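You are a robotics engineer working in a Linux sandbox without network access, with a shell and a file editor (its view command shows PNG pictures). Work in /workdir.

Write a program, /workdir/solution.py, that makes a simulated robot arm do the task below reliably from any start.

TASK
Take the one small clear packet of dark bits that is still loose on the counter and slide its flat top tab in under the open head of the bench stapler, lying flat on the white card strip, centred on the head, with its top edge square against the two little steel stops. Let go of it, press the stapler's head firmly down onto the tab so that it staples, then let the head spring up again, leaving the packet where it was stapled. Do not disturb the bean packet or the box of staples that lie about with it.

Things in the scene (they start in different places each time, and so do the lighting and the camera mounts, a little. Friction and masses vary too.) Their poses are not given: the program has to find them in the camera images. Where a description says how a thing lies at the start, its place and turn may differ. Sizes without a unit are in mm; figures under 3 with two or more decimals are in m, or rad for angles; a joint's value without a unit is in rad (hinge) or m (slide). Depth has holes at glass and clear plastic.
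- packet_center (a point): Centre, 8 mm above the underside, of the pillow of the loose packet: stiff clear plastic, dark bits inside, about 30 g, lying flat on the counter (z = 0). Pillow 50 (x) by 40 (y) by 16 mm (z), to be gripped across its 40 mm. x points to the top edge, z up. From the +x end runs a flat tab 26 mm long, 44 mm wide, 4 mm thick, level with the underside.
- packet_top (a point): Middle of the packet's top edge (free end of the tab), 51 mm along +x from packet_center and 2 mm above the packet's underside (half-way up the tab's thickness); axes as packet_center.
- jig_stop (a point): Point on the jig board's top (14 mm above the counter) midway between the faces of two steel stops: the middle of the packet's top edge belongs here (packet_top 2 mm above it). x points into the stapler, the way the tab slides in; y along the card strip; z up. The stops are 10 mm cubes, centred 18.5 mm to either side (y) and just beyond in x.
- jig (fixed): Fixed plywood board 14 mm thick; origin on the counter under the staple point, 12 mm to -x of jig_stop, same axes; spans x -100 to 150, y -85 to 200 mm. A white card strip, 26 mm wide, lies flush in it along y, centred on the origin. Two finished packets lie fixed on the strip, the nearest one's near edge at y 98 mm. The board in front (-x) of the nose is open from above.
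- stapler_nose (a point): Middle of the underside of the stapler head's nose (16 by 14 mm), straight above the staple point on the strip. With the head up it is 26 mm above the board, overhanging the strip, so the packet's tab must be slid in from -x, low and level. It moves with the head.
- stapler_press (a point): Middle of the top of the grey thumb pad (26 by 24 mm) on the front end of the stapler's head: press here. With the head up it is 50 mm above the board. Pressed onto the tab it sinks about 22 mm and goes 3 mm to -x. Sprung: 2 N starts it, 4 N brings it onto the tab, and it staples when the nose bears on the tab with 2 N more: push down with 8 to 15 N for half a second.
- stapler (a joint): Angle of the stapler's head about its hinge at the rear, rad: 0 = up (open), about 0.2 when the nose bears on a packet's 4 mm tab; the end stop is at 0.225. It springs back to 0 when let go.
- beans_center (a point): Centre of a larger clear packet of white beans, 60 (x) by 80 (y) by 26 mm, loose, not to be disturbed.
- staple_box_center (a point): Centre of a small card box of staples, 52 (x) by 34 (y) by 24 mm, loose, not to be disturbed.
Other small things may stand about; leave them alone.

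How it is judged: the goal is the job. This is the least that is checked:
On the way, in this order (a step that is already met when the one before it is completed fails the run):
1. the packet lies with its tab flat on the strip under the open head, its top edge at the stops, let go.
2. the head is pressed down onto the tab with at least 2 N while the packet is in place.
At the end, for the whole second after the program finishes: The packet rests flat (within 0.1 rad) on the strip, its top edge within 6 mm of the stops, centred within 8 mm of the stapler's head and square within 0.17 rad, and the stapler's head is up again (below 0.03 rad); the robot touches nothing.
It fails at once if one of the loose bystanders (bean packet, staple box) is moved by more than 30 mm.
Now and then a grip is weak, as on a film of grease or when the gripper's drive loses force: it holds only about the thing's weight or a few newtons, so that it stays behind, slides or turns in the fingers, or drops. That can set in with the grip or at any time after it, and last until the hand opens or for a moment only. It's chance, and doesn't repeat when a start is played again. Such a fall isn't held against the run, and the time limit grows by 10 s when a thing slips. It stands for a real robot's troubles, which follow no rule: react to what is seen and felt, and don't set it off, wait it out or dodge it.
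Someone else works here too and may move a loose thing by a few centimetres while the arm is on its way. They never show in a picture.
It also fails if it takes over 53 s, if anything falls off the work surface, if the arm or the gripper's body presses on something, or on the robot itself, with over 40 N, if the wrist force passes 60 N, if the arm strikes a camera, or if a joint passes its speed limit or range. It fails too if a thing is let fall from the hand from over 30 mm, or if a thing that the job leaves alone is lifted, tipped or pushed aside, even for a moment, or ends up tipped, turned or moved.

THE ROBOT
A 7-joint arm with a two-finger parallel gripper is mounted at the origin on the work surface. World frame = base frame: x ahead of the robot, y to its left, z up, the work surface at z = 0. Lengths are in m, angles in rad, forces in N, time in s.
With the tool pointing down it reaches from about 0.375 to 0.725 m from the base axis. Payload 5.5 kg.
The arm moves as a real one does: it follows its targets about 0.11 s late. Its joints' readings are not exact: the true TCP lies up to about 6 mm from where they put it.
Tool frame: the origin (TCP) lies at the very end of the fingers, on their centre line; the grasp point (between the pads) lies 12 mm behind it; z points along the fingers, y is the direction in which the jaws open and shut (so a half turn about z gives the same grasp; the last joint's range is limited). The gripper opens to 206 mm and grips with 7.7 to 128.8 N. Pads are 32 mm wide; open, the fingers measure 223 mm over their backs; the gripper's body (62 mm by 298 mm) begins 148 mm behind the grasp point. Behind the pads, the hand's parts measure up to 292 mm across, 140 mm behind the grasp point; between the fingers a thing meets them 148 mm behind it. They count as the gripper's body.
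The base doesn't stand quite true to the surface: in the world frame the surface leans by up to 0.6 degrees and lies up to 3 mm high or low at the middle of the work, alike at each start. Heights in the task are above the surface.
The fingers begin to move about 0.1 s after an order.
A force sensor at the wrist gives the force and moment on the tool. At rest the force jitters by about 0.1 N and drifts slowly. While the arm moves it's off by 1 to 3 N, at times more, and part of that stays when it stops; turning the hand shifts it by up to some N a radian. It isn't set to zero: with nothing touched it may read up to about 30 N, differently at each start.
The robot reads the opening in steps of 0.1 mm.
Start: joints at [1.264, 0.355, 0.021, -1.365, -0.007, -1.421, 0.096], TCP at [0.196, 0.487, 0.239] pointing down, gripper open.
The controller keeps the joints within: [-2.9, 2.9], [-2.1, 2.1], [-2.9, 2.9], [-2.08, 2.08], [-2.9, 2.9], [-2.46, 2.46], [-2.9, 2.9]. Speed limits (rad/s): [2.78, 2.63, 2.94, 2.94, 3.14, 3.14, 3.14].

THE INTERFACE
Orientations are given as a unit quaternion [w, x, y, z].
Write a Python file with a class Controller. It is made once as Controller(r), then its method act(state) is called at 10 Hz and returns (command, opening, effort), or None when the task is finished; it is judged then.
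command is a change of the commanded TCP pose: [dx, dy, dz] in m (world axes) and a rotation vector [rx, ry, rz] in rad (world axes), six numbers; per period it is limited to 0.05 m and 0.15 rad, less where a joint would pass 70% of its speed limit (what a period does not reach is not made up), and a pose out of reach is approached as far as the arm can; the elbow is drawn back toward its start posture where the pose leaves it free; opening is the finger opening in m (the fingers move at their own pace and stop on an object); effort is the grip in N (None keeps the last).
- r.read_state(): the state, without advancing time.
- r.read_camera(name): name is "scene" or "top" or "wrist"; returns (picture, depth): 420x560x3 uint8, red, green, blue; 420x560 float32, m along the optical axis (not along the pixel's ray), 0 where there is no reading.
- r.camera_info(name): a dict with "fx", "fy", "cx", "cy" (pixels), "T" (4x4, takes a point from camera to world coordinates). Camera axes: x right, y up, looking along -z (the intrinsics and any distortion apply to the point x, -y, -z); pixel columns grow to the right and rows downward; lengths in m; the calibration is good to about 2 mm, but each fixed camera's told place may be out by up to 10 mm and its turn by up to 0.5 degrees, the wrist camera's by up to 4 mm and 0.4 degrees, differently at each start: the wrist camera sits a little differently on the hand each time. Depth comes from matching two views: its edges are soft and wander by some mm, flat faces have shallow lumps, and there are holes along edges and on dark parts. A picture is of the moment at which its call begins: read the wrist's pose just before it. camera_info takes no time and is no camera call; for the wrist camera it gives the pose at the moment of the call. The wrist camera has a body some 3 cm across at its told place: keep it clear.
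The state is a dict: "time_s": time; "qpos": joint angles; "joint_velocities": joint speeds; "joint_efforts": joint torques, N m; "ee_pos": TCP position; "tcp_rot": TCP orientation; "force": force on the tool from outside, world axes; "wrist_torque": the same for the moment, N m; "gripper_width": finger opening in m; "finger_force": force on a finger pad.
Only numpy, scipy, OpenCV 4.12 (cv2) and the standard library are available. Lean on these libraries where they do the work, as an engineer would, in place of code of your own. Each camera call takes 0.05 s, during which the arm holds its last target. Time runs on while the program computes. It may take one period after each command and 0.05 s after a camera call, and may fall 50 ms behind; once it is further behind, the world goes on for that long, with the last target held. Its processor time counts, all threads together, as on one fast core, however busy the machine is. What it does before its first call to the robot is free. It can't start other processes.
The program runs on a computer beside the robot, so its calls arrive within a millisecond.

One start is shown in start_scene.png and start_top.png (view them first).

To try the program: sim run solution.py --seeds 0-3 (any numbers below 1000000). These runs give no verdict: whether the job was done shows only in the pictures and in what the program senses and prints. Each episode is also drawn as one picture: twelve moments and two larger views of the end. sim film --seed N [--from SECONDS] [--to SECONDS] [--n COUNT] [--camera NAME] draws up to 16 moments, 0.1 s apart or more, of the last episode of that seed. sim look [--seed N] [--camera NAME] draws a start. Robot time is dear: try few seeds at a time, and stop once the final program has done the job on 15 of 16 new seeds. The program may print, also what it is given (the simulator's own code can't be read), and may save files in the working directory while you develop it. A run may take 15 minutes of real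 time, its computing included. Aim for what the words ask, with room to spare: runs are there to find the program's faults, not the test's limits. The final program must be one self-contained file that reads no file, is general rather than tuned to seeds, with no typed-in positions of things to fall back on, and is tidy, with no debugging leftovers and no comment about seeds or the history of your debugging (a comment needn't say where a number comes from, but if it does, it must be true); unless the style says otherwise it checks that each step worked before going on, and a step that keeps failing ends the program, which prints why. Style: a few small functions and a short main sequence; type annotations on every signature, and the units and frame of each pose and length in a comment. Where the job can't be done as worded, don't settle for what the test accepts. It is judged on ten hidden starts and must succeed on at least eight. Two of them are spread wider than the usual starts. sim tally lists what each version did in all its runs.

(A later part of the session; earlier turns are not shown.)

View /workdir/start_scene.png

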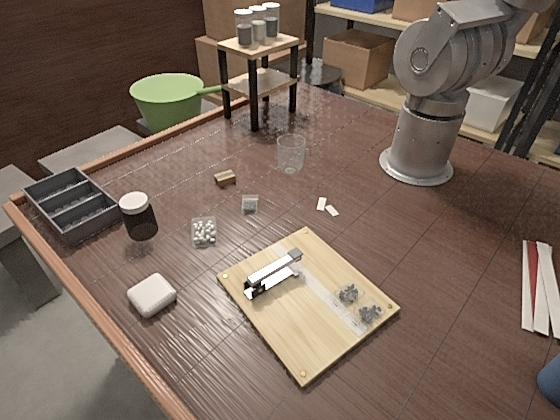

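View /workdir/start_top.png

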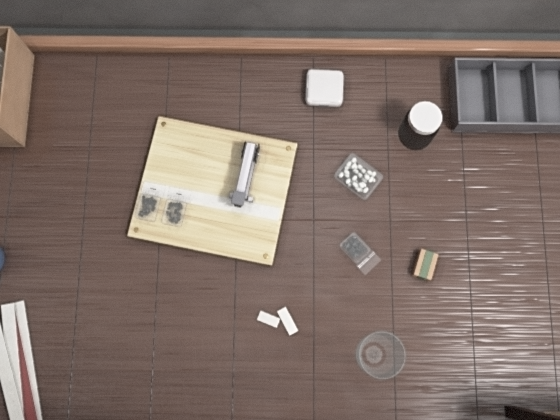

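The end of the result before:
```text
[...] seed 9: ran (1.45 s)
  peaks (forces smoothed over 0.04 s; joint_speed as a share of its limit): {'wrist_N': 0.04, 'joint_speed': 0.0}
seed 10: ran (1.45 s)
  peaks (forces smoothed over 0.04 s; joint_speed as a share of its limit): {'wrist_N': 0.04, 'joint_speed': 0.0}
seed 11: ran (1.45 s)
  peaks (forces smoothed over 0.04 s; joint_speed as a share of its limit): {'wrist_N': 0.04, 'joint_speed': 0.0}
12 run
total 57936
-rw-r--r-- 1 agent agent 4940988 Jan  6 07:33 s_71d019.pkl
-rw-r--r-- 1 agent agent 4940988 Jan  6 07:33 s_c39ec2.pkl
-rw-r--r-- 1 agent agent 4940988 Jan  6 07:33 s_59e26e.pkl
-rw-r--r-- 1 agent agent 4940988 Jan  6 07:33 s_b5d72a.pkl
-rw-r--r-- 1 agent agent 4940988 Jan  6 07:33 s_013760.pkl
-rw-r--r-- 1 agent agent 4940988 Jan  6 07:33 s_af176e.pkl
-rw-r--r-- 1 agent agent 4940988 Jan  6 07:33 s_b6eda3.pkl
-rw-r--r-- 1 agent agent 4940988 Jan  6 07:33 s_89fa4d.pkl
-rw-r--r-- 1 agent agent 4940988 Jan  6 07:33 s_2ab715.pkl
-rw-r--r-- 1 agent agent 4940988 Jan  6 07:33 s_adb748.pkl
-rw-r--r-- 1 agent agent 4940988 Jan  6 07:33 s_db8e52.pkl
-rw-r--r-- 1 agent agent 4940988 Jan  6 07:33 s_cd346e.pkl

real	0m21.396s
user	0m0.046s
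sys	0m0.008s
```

```bash
cd /workdir; cat > vz.py <<'E'
import numpy as np, cv2, pickle, glob
np.set_printoptions(precision=4,suppress=True,linewidth=150)
def cloud(info,d):
    v,u=np.mgrid[:420,:560]
    p=np.stack([(u-info['cx'])/info['fx']*d,-(v-info['cy'])/info['fy']*d,-d],-1)
    return p@info['T'][:3,:3].T+info['T'][:3,3]
def hmap(info,d,lo=-.01,hi=.07):
    z=cloud(info,d)[...,2]
    h=cv2.applyColorMap(np.clip((z-lo)/(hi-lo)*255,0,255).astype('u1'),cv2.COLORMAP_TURBO); h[d==0]=0
    return h
E
python3 -c "
from vz import *
fs=sorted(glob.glob('data/s_*'))
rows=[]
for f in fs[:2]:
    d=pickle.load(open(f,'rb'))
    rows.append(np.hstack([d[c][1][...,::-1] for c in ('top','scene','wrist')]))
    rows.append(np.hstack([hmap(d[c][0],d[c][2]) for c in ('top','scene','wrist')]))
cv2.imwrite('m.png',np.vstack(rows))
from scipy.spatial.transform import Rotation as R
for f in fs:
    d=pickle.load(open(f,'rb')); st=d['st']
    M=np.eye(4); M[:3,:3]=R.from_quat(st['tcp_rot'],scalar_first=True).as_matrix(); M[:3,3]=st['ee_pos']
    X=np.linalg.inv(M)@d['wrist'][0]['T']
    print(X[:3,3],X[:3,2],X[:3,0],d['wrist'][0]['fx'],d['top'][0]['T'][:3,3],d['top'][0]['fx'])
"
```

View /workdir/m.png

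```text
[ 0.08   -0.0121 -0.2562] [ 0.2164 -0.     -0.9763] [-0.0008  1.     -0.0002] 363.08101503588074 [ 0.2738 -0.1198  1.1926] 625.2101932854131
[ 0.08   -0.0121 -0.2562] [ 0.2164 -0.     -0.9763] [-0.0008  1.     -0.0002] 363.08101503588074 [ 0.3005 -0.1204  1.1897] 625.2101932854131
[ 0.08   -0.0121 -0.2562] [ 0.2164 -0.     -0.9763] [-0.0008  1.     -0.0002] 363.08101503588074 [ 0.312  -0.1031  1.2069] 625.2101932854131
[ 0.08   -0.0121 -0.2562] [ 0.2164 -0.     -0.9763] [-0.0008  1.     -0.0002] 363.08101503588074 [ 0.2849 -0.118   1.2198] 625.2101932854131
[ 0.08   -0.0121 -0.2562] [ 0.2164 -0.     -0.9763] [-0.0008  1.     -0.0002] 363.08101503588074 [ 0.3155 -0.1228  1.2033] 625.2101932854131
[ 0.08   -0.0121 -0.2562] [ 0.2164 -0.     -0.9763] [-0.0008  1.     -0.0002] 363.08101503588074 [ 0.2781 -0.1084  1.2076] 625.2101932854131
[ 0.08   -0.0121 -0.2562] [ 0.2164 -0.     -0.9763] [-0.0008  1.     -0.0002] 363.08101503588074 [ 0.2799 -0.1221  1.2092] 625.2101932854131
[ 0.08   -0.0121 -0.2562] [ 0.2164 -0.     -0.9763] [-0.0008  1.     -0.0002] 363.08101503588074 [ 0.293  -0.1082  1.2143] 625.2101932854131
[ 0.08   -0.0121 -0.2562] [ 0.2164 -0.     -0.9763] [-0.0008  1.     -0.0002] 363.08101503588074 [ 0.2901 -0.0978  1.1982] 625.2101932854131
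[ 0.08   -0.0121 -0.2562] [ 0.2164 -0.     -0.9763] [-0.0008  1.     -0.0002] 363.08101503588074 [ 0.3172 -0.1218  1.2187] 625.2101932854131
[ 0.08   -0.0121 -0.2562] [ 0.2164 -0.     -0.9763] [-0.0008  1.     -0.0002] 363.08101503588074 [ 0.3055 -0.1099  1.2175] 625.2101932854131
[ 0.08   -0.0121 -0.2562] [ 0.2164 -0.     -0.9763] [-0.0008  1.     -0.0002] 363.08101503588074 [ 0.293  -0.0934  1.2175] 625.2101932854131
```

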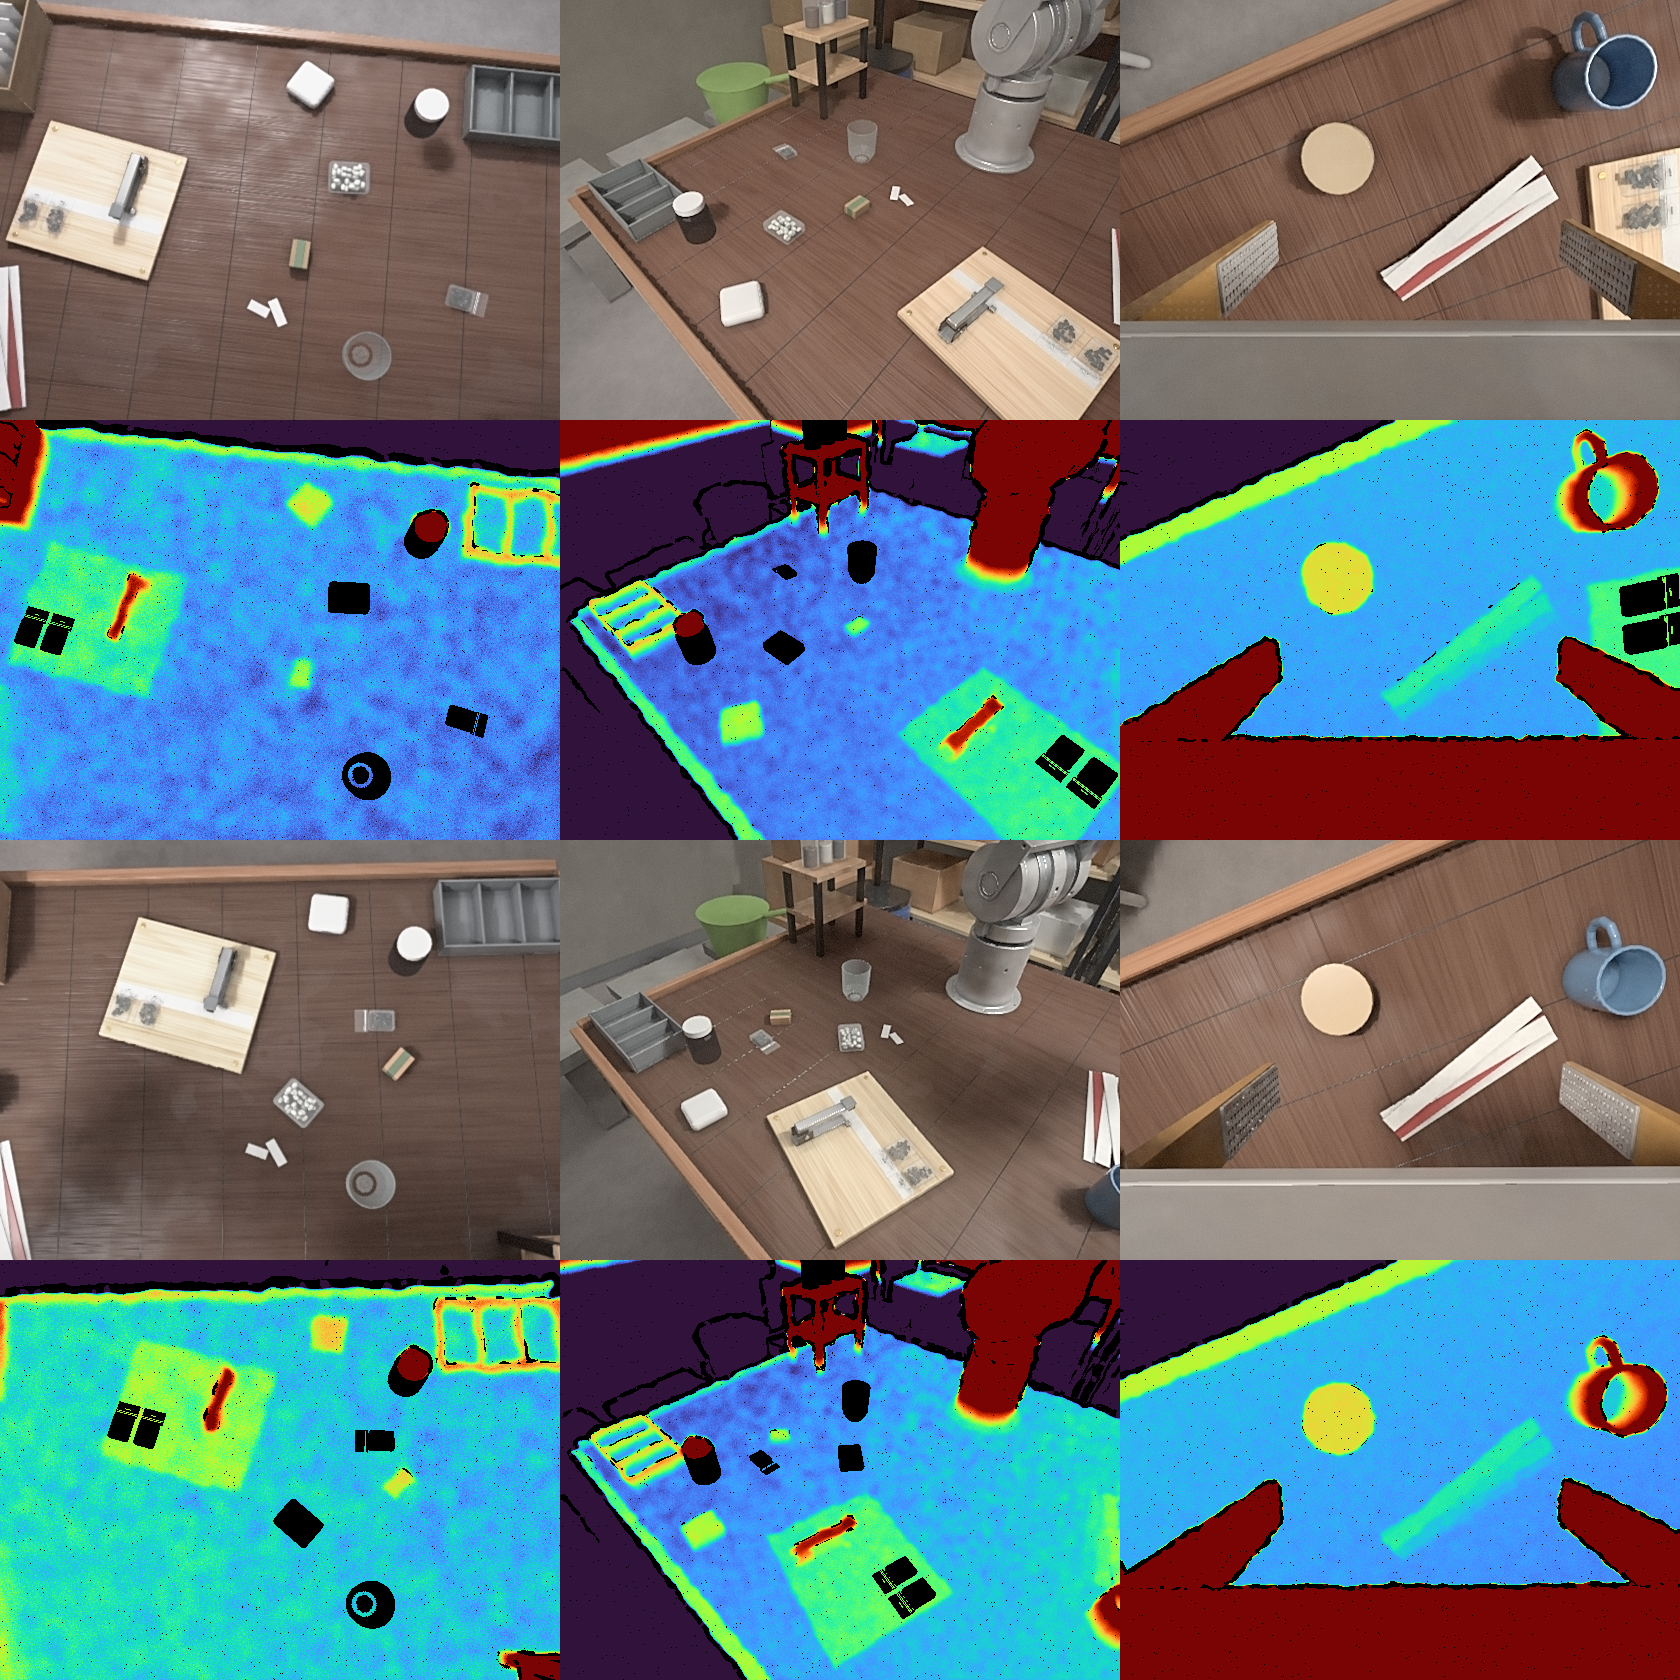

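```bash
cd /workdir; python3 -c "
from vz import *
fs=sorted(glob.glob('data/s_*'))
T=[]
for f in fs:
    d=pickle.load(open(f,'rb')); i,im,dp=d['top']
    h=cv2.morphologyEx((dp==0).astype('u1'),cv2.MORPH_CLOSE,np.ones((3,3),'u1'))
    h=cv2.morphologyEx(h,cv2.MORPH_OPEN,np.ones((5,5),'u1'))
    n,l,s,c=cv2.connectedComponentsWithStats(h)
    ks=[k for k in range(1,n) if 700<s[k,4]<1200 and c[k,0]>200 and c[k,1]>100]
    print(f,[(s[k,4],c[k].round()) for k in range(1,n) if s[k,4]>300])
    k=min(ks,key=lambda k:abs(s[k,4]-950)); u,v=c[k].astype(int)
    T.append(cv2.resize(np.vstack([im[v-32:v+32,u-32:u+32,::-1],hmap(i,dp)[v-32:v+32,u-32:u+32]]),None,fx=4,fy=4,interpolation=0))
cv2.imwrite('m.png',np.vstack([np.hstack(T[:6]),np.hstack(T[6:])]))
cv2.imwrite('m2.png',np.vstack([np.hstack([pickle.load(open(f,'rb'))['top'][1][...,::-1] for f in fs[j:j+3]]) for j in (0,3,6,9)]))
"
```

View /workdir/m.png

View /workdir/m2.png

```text
data/s_013760.pkl [(np.int32(809), array([82.,  5.])), (np.int32(2067), array([262.,  24.])), (np.int32(370), array([503.,  49.])), (np.int32(660), array([419., 125.])), (np.int32(1306), array([349., 177.])), (np.int32(874), array([ 31., 207.])), (np.int32(876), array([ 56., 214.])), (np.int32(891), array([466., 300.])), (np.int32(1359), array([369., 356.]))]
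data/s_2ab715.pkl [(np.int32(333), array([482.,  20.])), (np.int32(1617), array([207.,  25.])), (np.int32(456), array([356.,  23.])), (np.int32(521), array([71., 28.])), (np.int32(654), array([403., 123.])), (np.int32(835), array([123., 161.])), (np.int32(829), array([149., 168.])), (np.int32(834), array([374., 180.])), (np.int32(1382), array([298., 263.])), (np.int32(1370), array([373., 344.]))]
data/s_59e26e.pkl [(np.int32(526), array([103.,  17.])), (np.int32(425), array([186.,  21.])), (np.int32(1177), array([293.,  26.])), (np.int32(581), array([467.,  32.])), (np.int32(317), array([550.,  39.])), (np.int32(613), array([387., 109.])), (np.int32(814), array([385., 215.])), (np.int32(909), array([ 95., 253.])), (np.int32(926), array([ 67., 257.])), (np.int32(1380), array([404., 268.])), (np.int32(1355), array([363., 349.]))]
data/s_71d019.pkl [(np.int32(664), array([42., 14.])), (np.int32(1591), array([224.,  27.])), (np.int32(1657), array([459.,  41.])), (np.int32(635), array([409., 126.])), (np.int32(833), array([ 79., 213.])), (np.int32(836), array([103., 222.])), (np.int32(1300), array([303., 252.])), (np.int32(853), array([364., 297.]))]
data/s_89fa4d.pkl [(np.int32(477), array([29., 27.])), (np.int32(1326), array([153.,  28.])), (np.int32(307), array([298.,  29.])), (np.int32(720), array([367.,  29.])), (np.int32(321), array([459.,  30.])), (np.int32(455), array([532.,  29.])), (np.int32(600), array([384., 107.])), (np.int32(851), array([ 91., 192.])), (np.int32(844), array([118., 194.])), (np.int32(833), array([361., 195.])), (np.int32(1371), array([374., 273.]))]
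data/s_adb748.pkl [(np.int32(462), array([394.,  26.])), (np.int32(1105), array([501.,  25.])), (np.int32(1426), array([254.,  32.])), (np.int32(674), array([79., 41.])), (np.int32(579), array([387., 131.])), (np.int32(1320), array([380., 242.])), (np.int32(832), array([267., 245.])), (np.int32(879), array([ 76., 279.])), (np.int32(893), array([ 50., 287.])), (np.int32(1317), array([377., 342.]))]
data/s_af176e.pkl [(np.int32(531), array([76., 16.])), (np.int32(318), array([195.,  26.])), (np.int32(590), array([253.,  30.])), (np.int32(466), array([325.,  37.])), (np.int32(383), array([374.,  42.])), (np.int32(717), array([446.,  47.])), (np.int32(599), array([409., 136.])), (np.int32(807), array([ 52., 165.])), (np.int32(798), array([ 76., 174.])), (np.int32(791), array([270., 236.])), (np.int32(1365), array([403., 274.])), (np.int32(1310), array([365., 355.]))]
data/s_b5d72a.pkl [(np.int32(417), array([543.,  25.])), (np.int32(769), array([470.,  23.])), (np.int32(705), array([367.,  27.])), (np.int32(432), array([264.,  31.])), (np.int32(480), array([198.,  34.])), (np.int32(351), array([141.,  38.])), (np.int32(413), array([93., 40.])), (np.int32(497), array([30., 43.])), (np.int32(613), array([395., 110.])), (np.int32(1260), array([341., 176.])), (np.int32(859), array([ 76., 246.])), (np.int32(867), array([ 50., 251.])), (np.int32(831), array([291., 266.])), (np.int32(1294), array([377., 342.]))]
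data/s_b6eda3.pkl [(np.int32(1058), array([285.,  25.])), (np.int32(520), array([419.,  24.])), (np.int32(946), array([518.,  25.])), (np.int32(1223), array([139.,  26.])), (np.int32(613), array([390., 116.])), (np.int32(866), array([ 89., 205.])), (np.int32(855), array([116., 208.])), (np.int32(820), array([336., 238.])), (np.int32(1361), array([304., 290.]))]
data/s_c39ec2.pkl [(np.int32(963), array([156.,  12.])), (np.int32(678), array([248.,  12.])), (np.int32(441), array([454.,  20.])), (np.int32(431), array([396.,  20.])), (np.int32(342), array([500.,  22.])), (np.int32(609), array([390.,  89.])), (np.int32(818), array([120., 173.])), (np.int32(816), array([146., 179.])), (np.int32(799), array([369., 194.])), (np.int32(1322), array([390., 245.])), (np.int32(1265), array([362., 336.]))]
data/s_cd346e.pkl [(np.int32(517), array([24.,  9.])), (np.int32(684), array([201.,  14.])), (np.int32(1448), array([327.,  17.])), (np.int32(458), array([128.,  16.])), (np.int32(334), array([440.,  20.])), (np.int32(645), array([411.,  98.])), (np.int32(1280), array([358., 152.])), (np.int32(860), array([102., 233.])), (np.int32(855), array([129., 233.])), (np.int32(870), array([395., 288.]))]
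data/s_db8e52.pkl [(np.int32(1896), array([494.,  17.])), (np.int32(306), array([304.,  25.])), (np.int32(805), array([237.,  32.])), (np.int32(490), array([131.,  43.])), (np.int32(588), array([383., 122.])), (np.int32(755), array([291., 165.])), (np.int32(836), array([ 74., 201.])), (np.int32(834), array([101., 205.])), (np.int32(1335), array([393., 234.])), (np.int32(1315), array([383., 334.]))]
```

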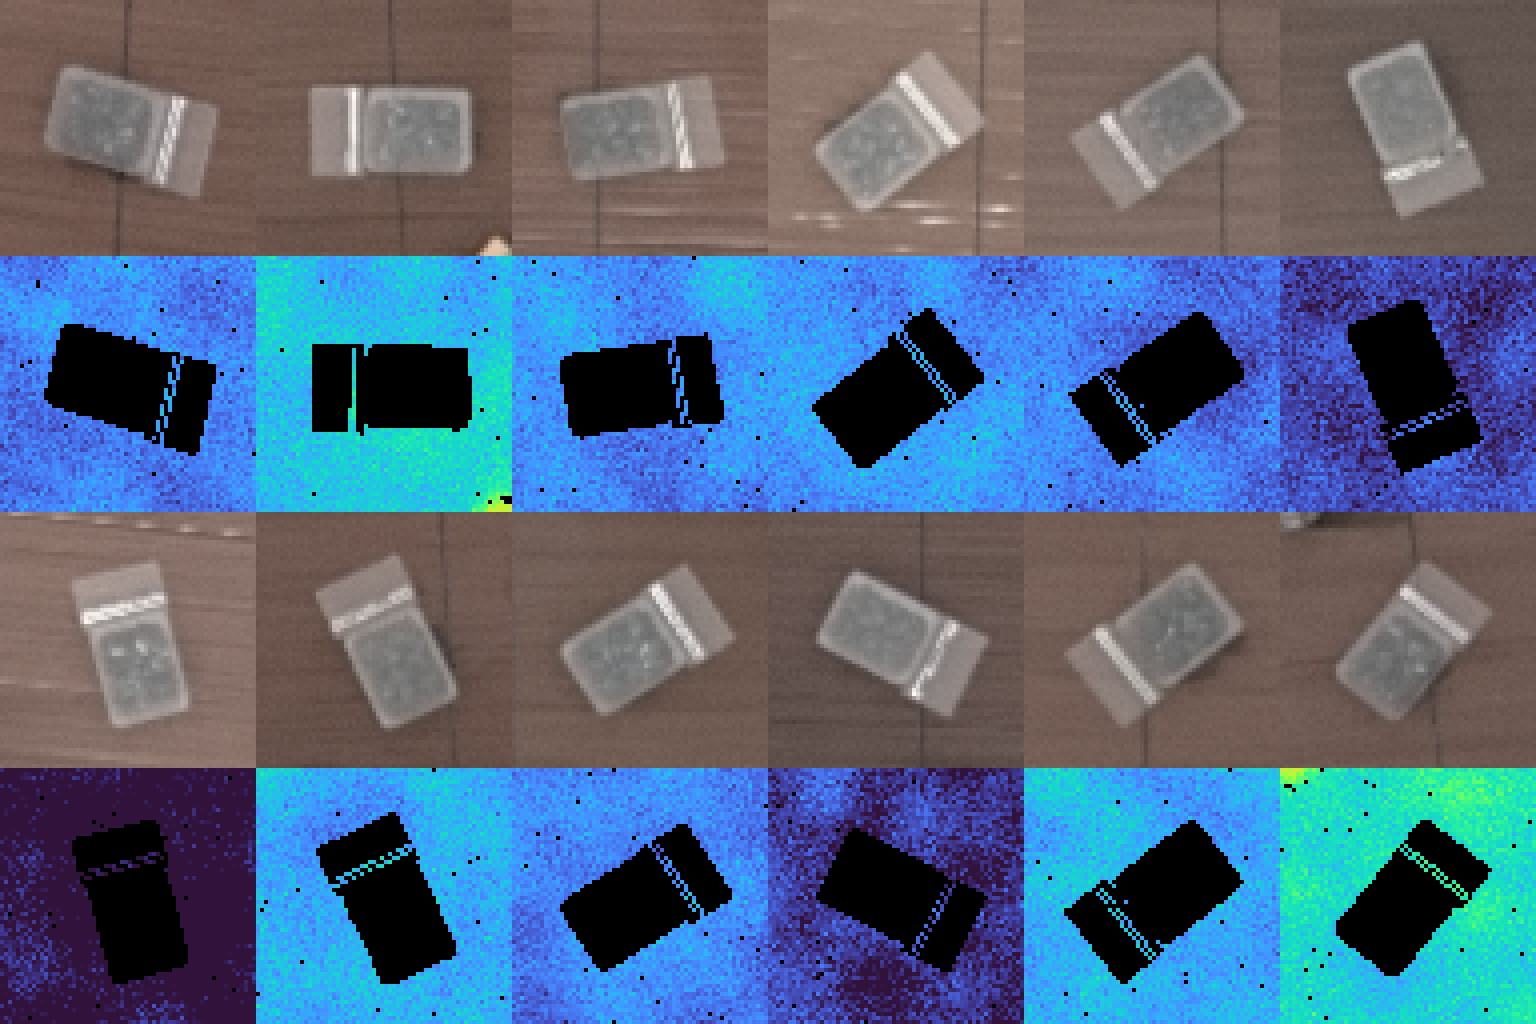

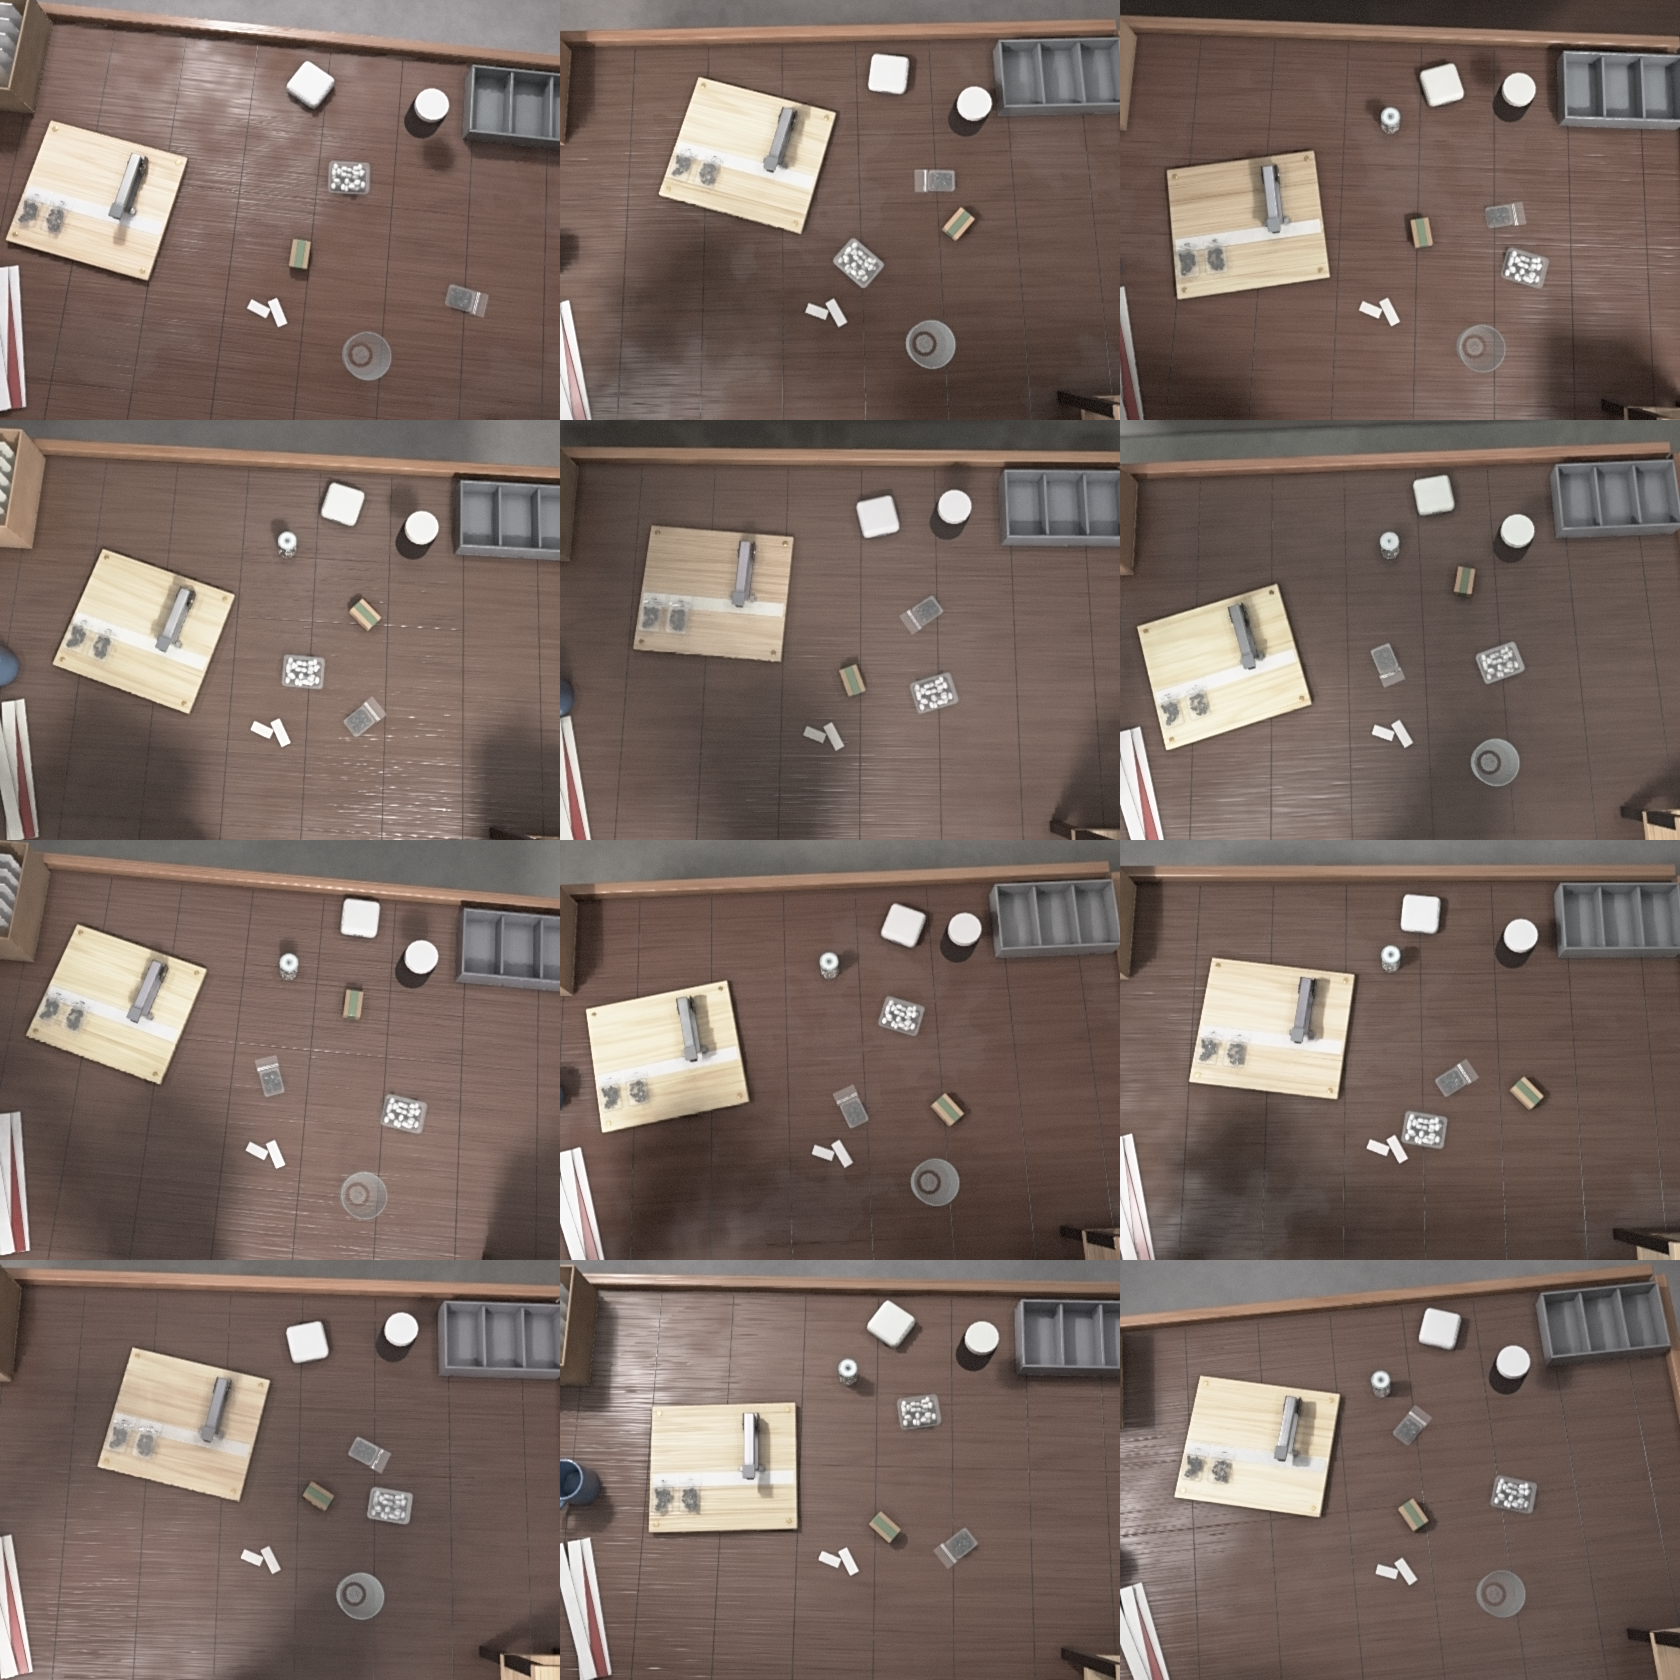

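```bash
cd /workdir; cat > per.py <<'E'
from __future__ import annotations
from dataclasses import dataclass
from typing import Any, Generator, NamedTuple
import cv2
import numpy as np
from scipy.optimize import least_squares
from scipy.spatial.transform import Rotation
cv2.setNumThreads(1)
Array = np.ndarray
BOARD_X, BOARD_Y, BOARD_TOP = (-0.100, 0.150), (-0.085, 0.200), 0.014
PILLOW = ((-0.025, 0.025), (-0.020, 0.020), (0.0, 0.016))
TAB = ((0.025, 0.051), (-0.022, 0.022), (0.0, 0.004))

class Pose(NamedTuple):
    x: float
    y: float
    z: float
    yaw: float
    @property
    def pos(self): return np.array(self[:3])
    def to_world(self, p): return Rotation.from_euler('z', self.yaw).apply(p) + self.pos
    def to_local(self, p): return Rotation.from_euler('z', -self.yaw).apply(np.asarray(p) - self.pos)
    def moved(self, x=0., y=0., z=0., yaw=0.): return Pose(*self.to_world([x, y, z]), self.yaw + yaw)

class View:
    def __init__(self, info, picture, depth):
        self.picture, self.depth = picture, depth
        self.focal = np.array([info['fx'], -info['fy']]); self.centre = np.array([info['cx'], info['cy']])
        self.rot, self.eye = info['T'][:3, :3], info['T'][:3, 3]
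        v, u = np.indices(depth.shape)
        self.cloud = self.eye + self.rays(np.dstack([u, v])) * np.where(depth > 0, depth, np.nan)[..., None]
    def rays(self, px):
        xy = (px - self.centre) / self.focal
        return xy @ self.rot[:, :2].T - self.rot[:, 2]
    def on_level(self, px, z):
        r = self.rays(px)
        return self.eye + r * (z - self.eye[2]) / r[..., 2:]
    def project(self, p):
        c = (p - self.eye) @ self.rot
        return self.centre + self.focal * c[..., :2] / -c[..., 2:]
    def sample(self, image, p):
        px = self.project(p).astype(np.float32)
        return cv2.remap(image.astype(np.float32), px, None, cv2.INTER_LINEAR, borderValue=np.nan)

def counter_plane(view):
    p = view.cloud[::6, ::6].reshape(-1, 3)
    p = p[np.abs(p[:, 2]) < 0.03]
    a = np.c_[p[:, :2], np.ones(len(p))]
    plane = np.array([0, 0, np.median(p[:, 2])])
    for tol in (0.008, 0.006, 0.004, 0.004):
        near = np.abs(a @ plane - p[:, 2]) < tol
        plane = np.linalg.lstsq(a[near], p[near, 2], rcond=None)[0]
    return plane

def find_jig(view):
    cell = 0.006
    plane = counter_plane(view)
    x, y = np.meshgrid(np.arange(0.1, 1.0, cell), np.arange(-0.7, 0.7, cell), indexing='ij')
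    floor = plane[0] * x + plane[1] * y + plane[2]
    height = view.cloud[..., 2] - view.cloud[..., :2] @ plane[:2] - plane[2]
    height = view.sample(height, np.dstack([x, y, floor + BOARD_TOP]))
    # +1 board, -1 counter
    level = np.nan_to_num(np.where(height < 0.025, np.clip(height / BOARD_TOP, 0, 1) * 2 - 1, 0)).astype(np.float32)
    tall = (height > 0.035).astype(np.float32)
    half = 36
    offs = np.dstack([*np.mgrid[-half:half + 1, -half:half + 1] * cell, np.zeros((2 * half + 1,) * 2)]).reshape(-1, 3)
    best = (-np.inf, None)
    mid = np.array([np.mean(BOARD_X), np.mean(BOARD_Y), 0]); size = np.array([np.ptp(BOARD_X), np.ptp(BOARD_Y)])
    for yaw in np.arange(-np.pi/2, np.pi/2, np.pi / 36):
        out = (np.abs(Pose(0, 0, 0, yaw).to_local(offs)[:, :2]) - size / 2).max(axis=1)
        t = np.select([out < 0, out < 0.025], [1., -1.]).reshape(2 * half + 1, -1).astype(np.float32)
        s = cv2.filter2D(level, -1, t, borderType=cv2.BORDER_CONSTANT)
        k = np.unravel_index(s.argmax(), s.shape)
        if s[k] > best[0]: best = (s[k], Pose(x[k], y[k], floor[k] + BOARD_TOP, yaw), (out<0).sum())
    spine = np.array([[[a, 0, 0.04] for a in np.linspace(0, 0.09, 10)]])
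    cands = [best[1].moved(yaw=t).moved(*-mid) for t in (0, np.pi)]
    sc = [np.mean(view.sample(np.nan_to_num(view.cloud[..., 2]), c.to_world(spine[0])[None]) - c.z > 0.015) for c in cands]
    print(best[0]/best[2], sc)
    return cands[int(np.argmax(sc))]

def refine_jig(view, jig, reach):
    grey = cv2.cvtColor(view.picture, cv2.COLOR_RGB2GRAY)
    steps = np.arange(-reach, reach, 0.0005)
    t = np.linspace(0.05, 0.95, 40)
    pts, nrm = [], []
    for k, (a, b) in enumerate([(BOARD_X, BOARD_Y), (BOARD_Y, BOARD_X)]):
        for e, s in zip(a, (-1, 1)):
            p = np.zeros((len(t), 3)); p[:, k] = e; p[:, 1 - k] = b[0] + t * np.ptp(b)
            n = np.zeros_like(p); n[:, k] = s
            pts.append(p); nrm.append(n)
    pts, nrm = np.vstack(pts), np.vstack(nrm)
    loc = view.cloud[::3, ::3].reshape(-1, 3); loc = jig.to_local(loc[np.isfinite(loc[:, 2])])
    on = (loc[:, 0] > -.08) & (loc[:, 0] < .13) & (loc[:, 1] > -.065) & (loc[:, 1] < .18) & (np.abs(loc[:, 2]) < .012)
    jig = jig.moved(z=np.median(loc[on, 2]))
    lines = jig.to_world((pts[:, None] + steps[:, None] * nrm[:, None]).reshape(-1, 3)).reshape(len(pts), -1, 3)
    prof = view.sample(grey, lines)
    hz = view.sample(view.cloud[..., 2], lines)
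    ok = np.isfinite(prof).all(1) & ~(hz > jig.z + 0.012).any(1)
    drop = -np.gradient(cv2.GaussianBlur(np.nan_to_num(prof), (0, 0), 2, sigmaY=0.01), axis=1)
    ok &= drop.max(1) > 2
    seen = lines[np.arange(len(pts)), drop.argmax(1)][ok]
    f = lambda v: ((jig.moved(v[0], v[1], 0, v[2]).to_local(seen) - pts[ok]) * nrm[ok]).sum(1) - v[3]
    fit = least_squares(f, np.zeros(4), loss='soft_l1', f_scale=0.0007)
    print('  edges', ok.reshape(4, -1).sum(1), fit.x.round(4), np.median(np.abs(fit.fun)).round(5))
    return jig.moved(fit.x[0], fit.x[1], 0, fit.x[2])

def corners(box): return np.array(np.meshgrid(*box)).reshape(3, -1).T

def outline_distance(view, packet, px):
    d = []
    for box in (PILLOW, TAB):
        c = view.project(packet.to_world(corners(box)))
        c = c[cv2.convexHull(c.astype(np.float32), returnPoints=False)[:, 0]]
        e = np.roll(c, -1, 0) - c
        n = np.c_[e[:, 1], -e[:, 0]] / np.linalg.norm(e, axis=1)[:, None]
        d.append((px @ n.T - (c * n).sum(1)).max(1))
    return np.minimum(*d)

def find_packets(view):
    raw = (view.depth == 0).astype(np.uint8)
    k = int(0.004 * view.focal[0] / view.eye[2]) * 2 + 1
    holes = cv2.morphologyEx(raw, cv2.MORPH_OPEN, np.ones((3, 3), np.uint8))
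    holes = cv2.morphologyEx(holes, cv2.MORPH_CLOSE, np.ones((k+2, k+2), np.uint8))
    res = []
    for c in cv2.findContours(holes, cv2.RETR_EXTERNAL, cv2.CHAIN_APPROX_NONE)[0]:
        px = c[:, 0].astype(float)
        if len(px) < 60: continue
        m = np.zeros_like(raw); cv2.drawContours(m, [c], 0, 1, -1)
        ring = cv2.dilate(m, np.ones((15, 15), np.uint8)) > m
        z = np.nanmedian(view.cloud[ring, 2])
        if not abs(z) < 0.04: continue
        (cx, cy), (a, b), ang = cv2.minAreaRect(view.on_level(px, z + 0.006)[:, :2].astype(np.float32))
        if not (0.065 < max(a, b) < 0.092 and 0.034 < min(a, b) < 0.056): continue
        yaw = np.radians(ang) + (np.pi / 2 if b > a else 0)
        cands = [Pose(cx, cy, z, yaw + t).moved(-0.013) for t in (0, np.pi)]
        zip_ = corners(((.029,.031,.033,.035), np.linspace(-.018, .018, 19), (0.004,)))
        sc = [np.mean(1 - view.sample(raw, p.to_world(zip_)[None])) for p in cands]
        p = cands[int(np.argmax(sc))]
        fit = least_squares(lambda v: outline_distance(view, p.moved(v[0], v[1], 0, v[2]), px) + 0.5, np.zeros(3), loss='soft_l1', f_scale=0.7, x_scale=[.001, .001, .03], diff_step=None)
        p = p.moved(fit.x[0], fit.x[1], 0, fit.x[2])
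        res.append((p, np.round(sc, 2), np.round([a, b], 4), np.mean(np.abs(fit.fun)).round(2), np.median(fit.fun).round(2)))
    return res
E
cat > t1.py <<'E'
from per import *
import glob,pickle,time
np.set_printoptions(precision=4,suppress=True,linewidth=150)
for f in sorted(glob.glob('data/s_*')):
    d=pickle.load(open(f,'rb')); t=time.time(); v=View(*d['top'])
    j=find_jig(v); j2=refine_jig(v,j,0.02); t1=time.time()
    print(f,np.array(j),np.array(j2),t1-t)
    for p in find_packets(v): print('    ',np.array(p[0]),j2.to_local(p[0].pos),*p[1:])
    print(time.time()-t1)
E
python3 t1.py
```

```text
0.937097235888499 [np.float64(1.0), np.float64(0.0)]
  edges [40 38 40 37] [ 0.0022 -0.0001  0.014  -0.0002] 0.00016
data/s_013760.pkl [ 0.4794  0.2137  0.0211 -0.1745] [ 0.4815  0.2132  0.0213 -0.1605] 0.7695167064666748
     [ 0.4035 -0.4411  0.0031  4.5325] [ 0.0276 -0.6584 -0.0182] [0.   0.37] [0.0748 0.0438] 0.53 -0.46
0.038973093032836914
0.9341322410703007 [np.float64(1.0), np.float64(0.0)]
  edges [40 37 40 40] [ 0.0009  0.0032 -0.0361 -0.0007] 0.00019
data/s_2ab715.pkl [ 0.613   0.0129  0.0284 -0.2618] [ 0.6146  0.0158  0.028  -0.2979] 0.6934833526611328
     [ 0.5913 -0.3072  0.0121  1.5226] [ 0.0725 -0.3157 -0.0159] [0.3 0. ] [0.0757 0.0417] 0.59 -0.52
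0.035791635513305664
0.9403478133298558 [np.float64(1.0), np.float64(0.0)]
  edges [40 37 40 40] [ 0.0001  0.0012 -0.0067  0.0003] 0.00015
data/s_59e26e.pkl [0.4874 0.109  0.0205 0.1745] [0.4872 0.1103 0.0206 0.1678] 0.6717097759246826
     [ 0.5292 -0.3139  0.0046  4.8842] [-0.0294 -0.4252 -0.016 ] [0.   0.39] [0.0433 0.0767] 0.36 -0.3
0.03683781623840332
0.9525374094002653 [np.float64(1.0), np.float64(0.0)]
  edges [40 40 40 40] [-0.0022 -0.0041 -0.019  -0.    ] 0.00029
data/s_71d019.pkl [ 0.475   0.1329  0.0199 -0.2618] [ 0.4718  0.1295  0.0199 -0.2808] 0.6963057518005371
     [ 0.3594 -0.2498  0.0057  5.4342] [-0.0029 -0.3957 -0.0141] [0.   0.38] [0.0436 0.0752] 0.44 -0.2
0.03355884552001953
0.9476789756593892 [np.float64(1.0), np.float64(0.0)]
  edges [40 36 40 40] [ 0.0027 -0.0003  0.0172  0.0001] 0.00022
data/s_89fa4d.pkl [ 0.5801  0.0789  0.0158 -0.0873] [ 0.5828  0.0783  0.0158 -0.0701] 0.675440788269043
     [ 0.5813 -0.2819  0.0012  2.1775] [ 0.0237 -0.3595 -0.0146] [0.38 0.  ] [0.0435 0.0786] 0.4 -0.22
0.03151202201843262
0.9373668884616599 [np.float64(1.0), np.float64(0.0)]
  edges [40 34 40 40] [0.0012 0.0007 0.006  0.0007] 0.0002
data/s_adb748.pkl [0.4687 0.192  0.0149 0.2618] [0.4697 0.193  0.0148 0.2678] 0.681898832321167
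     [ 0.4779 -0.0573 -0.0045  3.4955] [-0.0583 -0.2435 -0.0193] [0.   0.34] [0.0778 0.0438] 0.34 -0.13
0.03495478630065918
0.9499998396246526 [np.float64(1.0), np.float64(0.0)]
  edges [40 35 40 40] [ 0.003  -0.0026  0.0011  0.001 ] 0.00042
data/s_af176e.pkl [ 0.565   0.1989  0.0034 -0.2618] [ 0.5672  0.1956  0.0039 -0.2607] 0.7141852378845215
     [ 0.4726 -0.0779 -0.0132  0.3416] [-0.0209 -0.2886 -0.0171] [0.37 0.  ] [0.0756 0.0442] 0.32 -0.08
0.03871607780456543
0.9562890723792362 [np.float64(1.0), np.float64(0.0)]
  edges [40 36 40 40] [ 0.      0.0019 -0.0128 -0.0005] 0.00016
data/s_b5d72a.pkl [0.5414 0.175  0.0242 0.1745] [0.5411 0.1769 0.0249 0.1617] 0.6730151176452637
     [ 0.4263 -0.1219  0.0076  0.3869] [-0.1613 -0.2764 -0.0173] [0.35 0.01] [0.0752 0.0434] 0.42 -0.24
0.03493237495422363
0.9150752452026429 [np.float64(1.0), np.float64(0.0)]
  edges [40 35 40 40] [ 0.0039  0.0019  0.0382 -0.0006] 0.00017
data/s_b6eda3.pkl [ 0.5394  0.0817  0.0197 -0.1745] [ 0.5435  0.0829  0.0197 -0.1364] 0.6892087459564209
     [ 0.4641 -0.2039  0.004   5.2561] [-0.0397 -0.295  -0.0157] [0.01 0.35] [0.0434 0.0746] 0.44 -0.31
0.031537771224975586
0.9120023087775038 [np.float64(1.0), np.float64(0.0)]
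  edges [40 36 40 40] [-0.0025 -0.0008 -0.0425  0.0005] 0.00024
data/s_c39ec2.pkl [ 0.5694  0.0277  0.0132 -0.1745] [ 0.5668  0.0274  0.0132 -0.217 ] 0.6802661418914795
     [ 0.5569 -0.2772 -0.0064  4.2499] [ 0.0559 -0.2996 -0.0196] [0.01 0.3 ] [0.0752 0.0444] 0.47 -0.26
0.03162837028503418
0.9051761386491987 [np.float64(1.0), np.float64(0.0)]
  edges [40 39 40 40] [-0.0036  0.0023 -0.038  -0.0005] 0.00021
data/s_cd346e.pkl [0.5001 0.0805 0.0227 0.0873] [0.4963 0.0826 0.0223 0.0493] 0.6912727355957031
     [ 0.3795 -0.3207  0.0086  2.2417] [-0.1365 -0.397  -0.0137] [0.35 0.  ] [0.0438 0.0775] 0.43 -0.23
0.03117060661315918
0.8856553380811015 [np.float64(1.0), np.float64(0.0)]
  edges [40 36 40 40] [ 0.003  -0.0018  0.0147 -0.0004] 0.0002
data/s_db8e52.pkl [ 0.583   0.1149  0.0314 -0.2618] [ 0.5854  0.1124  0.0305 -0.2471] 0.6803154945373535
     [ 0.6229 -0.1325  0.0151  5.5049] [ 0.0962 -0.2282 -0.0154] [0.   0.37] [0.0436 0.0752] 0.47 -0.34
0.03997659683227539
```

```bash
cd /workdir; cat per.py > ex.py; cat >> ex.py <<'E'

import pickle
np.set_printoptions(precision=4,suppress=True,linewidth=150)
def wrap(a): return (a+np.pi)%(2*np.pi)-np.pi
class Controller:
    def __init__(s,r): s.r=r; s.g=s.main(); s.op=0.07; s.eff=25.; s.n=0
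    def act(s,st):
        s.st=st; d=next(s.g,None)
        if d is None: return None
        return list(d),s.op,s.eff
    def tcp(s):
        R=Rotation.from_quat(s.st['tcp_rot'],scalar_first=True).as_matrix()
        p=s.st['ee_pos']; az=np.arctan2(p[1],p[0])
        return Pose(*p,az+wrap(np.arctan2(R[1,0],R[0,0])-az))
    def snap(s,name,cam='wrist'):
        d=(s.r.camera_info(cam),)+tuple(s.r.read_camera(cam))
        pickle.dump((d,s.st),open(f'/workdir/data/e_{s.n:02d}_{name}.pkl','wb')); s.n+=1
        print(name,round(s.st['time_s'],2),np.array(s.tcp()),np.array(s.cmd),s.st['qpos'],s.st['force'],s.st['gripper_width'],s.st['finger_force'])
        return View(*d)
    def step(s,p):
        d=np.array(p)-np.array(s.cmd); s.cmd=Pose(*p)
        yield [d[0],d[1],d[2],0,0,d[3]]
    def wait(s,n,log=False):
        for _ in range(n):
            yield [0]*6
            if log: s.log()
    def log(s): print('   ',round(s.st['time_s'],2),np.array(s.cmd),np.array(s.tcp()),s.st['force'],s.st['gripper_width'],round(s.st['finger_force'],1))
    def move(s,p,v=0.3,log=False,settle=4):
        a=np.array(s.cmd); d=np.array(p)-a
        n=int(np.ceil(max(np.linalg.norm(d[:3])/v*15.7,abs(d[3])/1.3*15.7,3)))
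        for i in range(1,n+1):
            yield from s.step(a+d*(1-np.cos(np.pi*i/n))/2)
            if log: s.log()
        yield from s.wait(settle,log)
    def push(s,d,lim,n):
        f0=s.st['force'].copy(); u=np.array(d[:3])/np.linalg.norm(d[:3])
        for i in range(n):
            yield from s.step(np.array(s.cmd)+d); s.log()
            if -(s.st['force']-f0)@u>lim: break
        yield from s.wait(4,True)
    def main(s):
        s.cmd=s.tcp()
        v=s.snap('top','top'); jig=refine_jig(v,find_jig(v),.02); p=find_packets(v)[0][0]
        az=np.arctan2(p.y,p.x); p=p._replace(yaw=az+wrap(p.yaw-az))
        yield from s.move(jig.moved(-.06,0,.13))
        v=s.snap('jig'); jig=refine_jig(v,jig,.02); jig=refine_jig(v,jig,.006); print(jig)
        yield from s.move(p.moved(z=.14))
        v=s.snap('hover'); q=find_packets(v); print(q); p=q[0][0]._replace(yaw=p.yaw+wrap(q[0][0].yaw-p.yaw))
        yield from s.move(p.moved(z=.04))
        v=s.snap('low'); print(find_packets(v))
        yield from s.move(p.moved(z=.012))
        v=s.snap('lower'); print(find_packets(v))
        yield from s.push(np.array([0,0,-.001,0]),3,25)
        yield from s.move(s.tcp().moved(z=.002)); h=s.cmd.z-p.z; print('h',h)
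        s.op=0.02; yield from s.wait(10,True)
        v=s.snap('grip')
        yield from s.move(s.cmd.moved(z=.1)); v=s.snap('lift')
        yield from s.move(jig.moved(-.075,0,.1)); v=s.snap('over'); jig2=refine_jig(v,jig,.006); print(jig2)
        yield from s.move(jig.moved(-.075,0,h+.008)); v=s.snap('front')
        yield from s.push(np.array([0,0,-.001,0]),3,25)
        yield from s.move(s.tcp().moved(z=.0015))
        yield from s.move(jig.moved(-.047)._replace(z=s.cmd.z),v=.06); v=s.snap('near')
        yield from s.push(np.array([.001*np.cos(jig.yaw),.001*np.sin(jig.yaw),0,0]),3,16)
        v=s.snap('in')
        s.op=.06; yield from s.wait(6,True); v=s.snap('rel')
        yield from s.move(s.cmd.moved(z=.07)); v=s.snap('up')
        s.op=0; yield from s.move(jig.moved(0,0,.065),settle=8); v=s.snap('pad')
        yield from s.move(jig.moved(0,0,.055))
        yield from s.push(np.array([0,0,-.001,0]),8,40); v=s.snap('pressed')
        yield from s.move(jig.moved(0,0,.08),v=.1); v=s.snap('end')
E
sim run ex.py --seeds 1
```

```text
seed 1: stopped at 7.10 s: the program stopped with an error, or used up its computing time (7.1 s, 0.35 s of it while the program computed)
  peaks (forces smoothed over 0.04 s; joint_speed as a share of its limit): {'wrist_N': 1.43, 'joint_speed': 0.31}
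  printed:
    Traceback (most recent call last):
      File "/workdir/ex.py", line 150, in act
        s.st=st; d=next(s.g,None)
                   ~~~~^^^^^^^^^^
      File "/workdir/ex.py", line 190, in main
        v=s.snap('hover'); q=find_packets(v); print(q); p=q[0][0]._replace(yaw=p.yaw+wrap(q[0][0].yaw-p.yaw))
                                                          ~^^^
    IndexError: list index out of range
    top 0.0 [0.1954 0.4869 0.2381 1.189 ] [0.1954 0.4869 0.2381 1.189 ] [ 1.2635  0.3552  0.0213 -1.3659 -0.0073 -1.4215  0.0955] [  1.9921 -12.186   -5.5943] 0.20564 0.0
    0.9373668884616599 [np.float64(1.0), np.float64(0.0)]
      edges [40 34 40 40] [0.0012 0.0007 0.006  0.0007] 0.0002
    jig 2.9 [0.4118 0.179  0.1438 0.269 ] [0.4118 0.1771 0.1448 0.2678] [ 0.72    0.3416 -0.27   -1.6929  0.1002 -1.1226  0.1523] [ -1.9324 -12.6708  -5.8993] 0.06996 0.0
      edges [30  0 38 40] [ 0.0032 -0.018  -0.005  -0.0006] 0.00015
      edges [32  0 39 39] [-0.0003 -0.0002 -0.0016 -0.0008] 0.00011
    Pose(x=np.float64(0.4773112277827132), y=np.float64(0.17621362974134555), z=np.float64(0.019713635200298868), yaw=np.float64(0.261267945823639))
    hover 7.05 [ 0.4779 -0.0565  0.1367 -2.7871] [ 0.4779 -0.0573  0.1355 -2.7877] [ 0.2908  0.4843 -0.4572 -1.5614  0.2276 -1.1499  2.5727] [ 0.654  -4.4917 -5.9226] 0.06996 0.0
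    []
seed 1 drawn, picture: /workdir/pics/film_13_1.png
1 run
```

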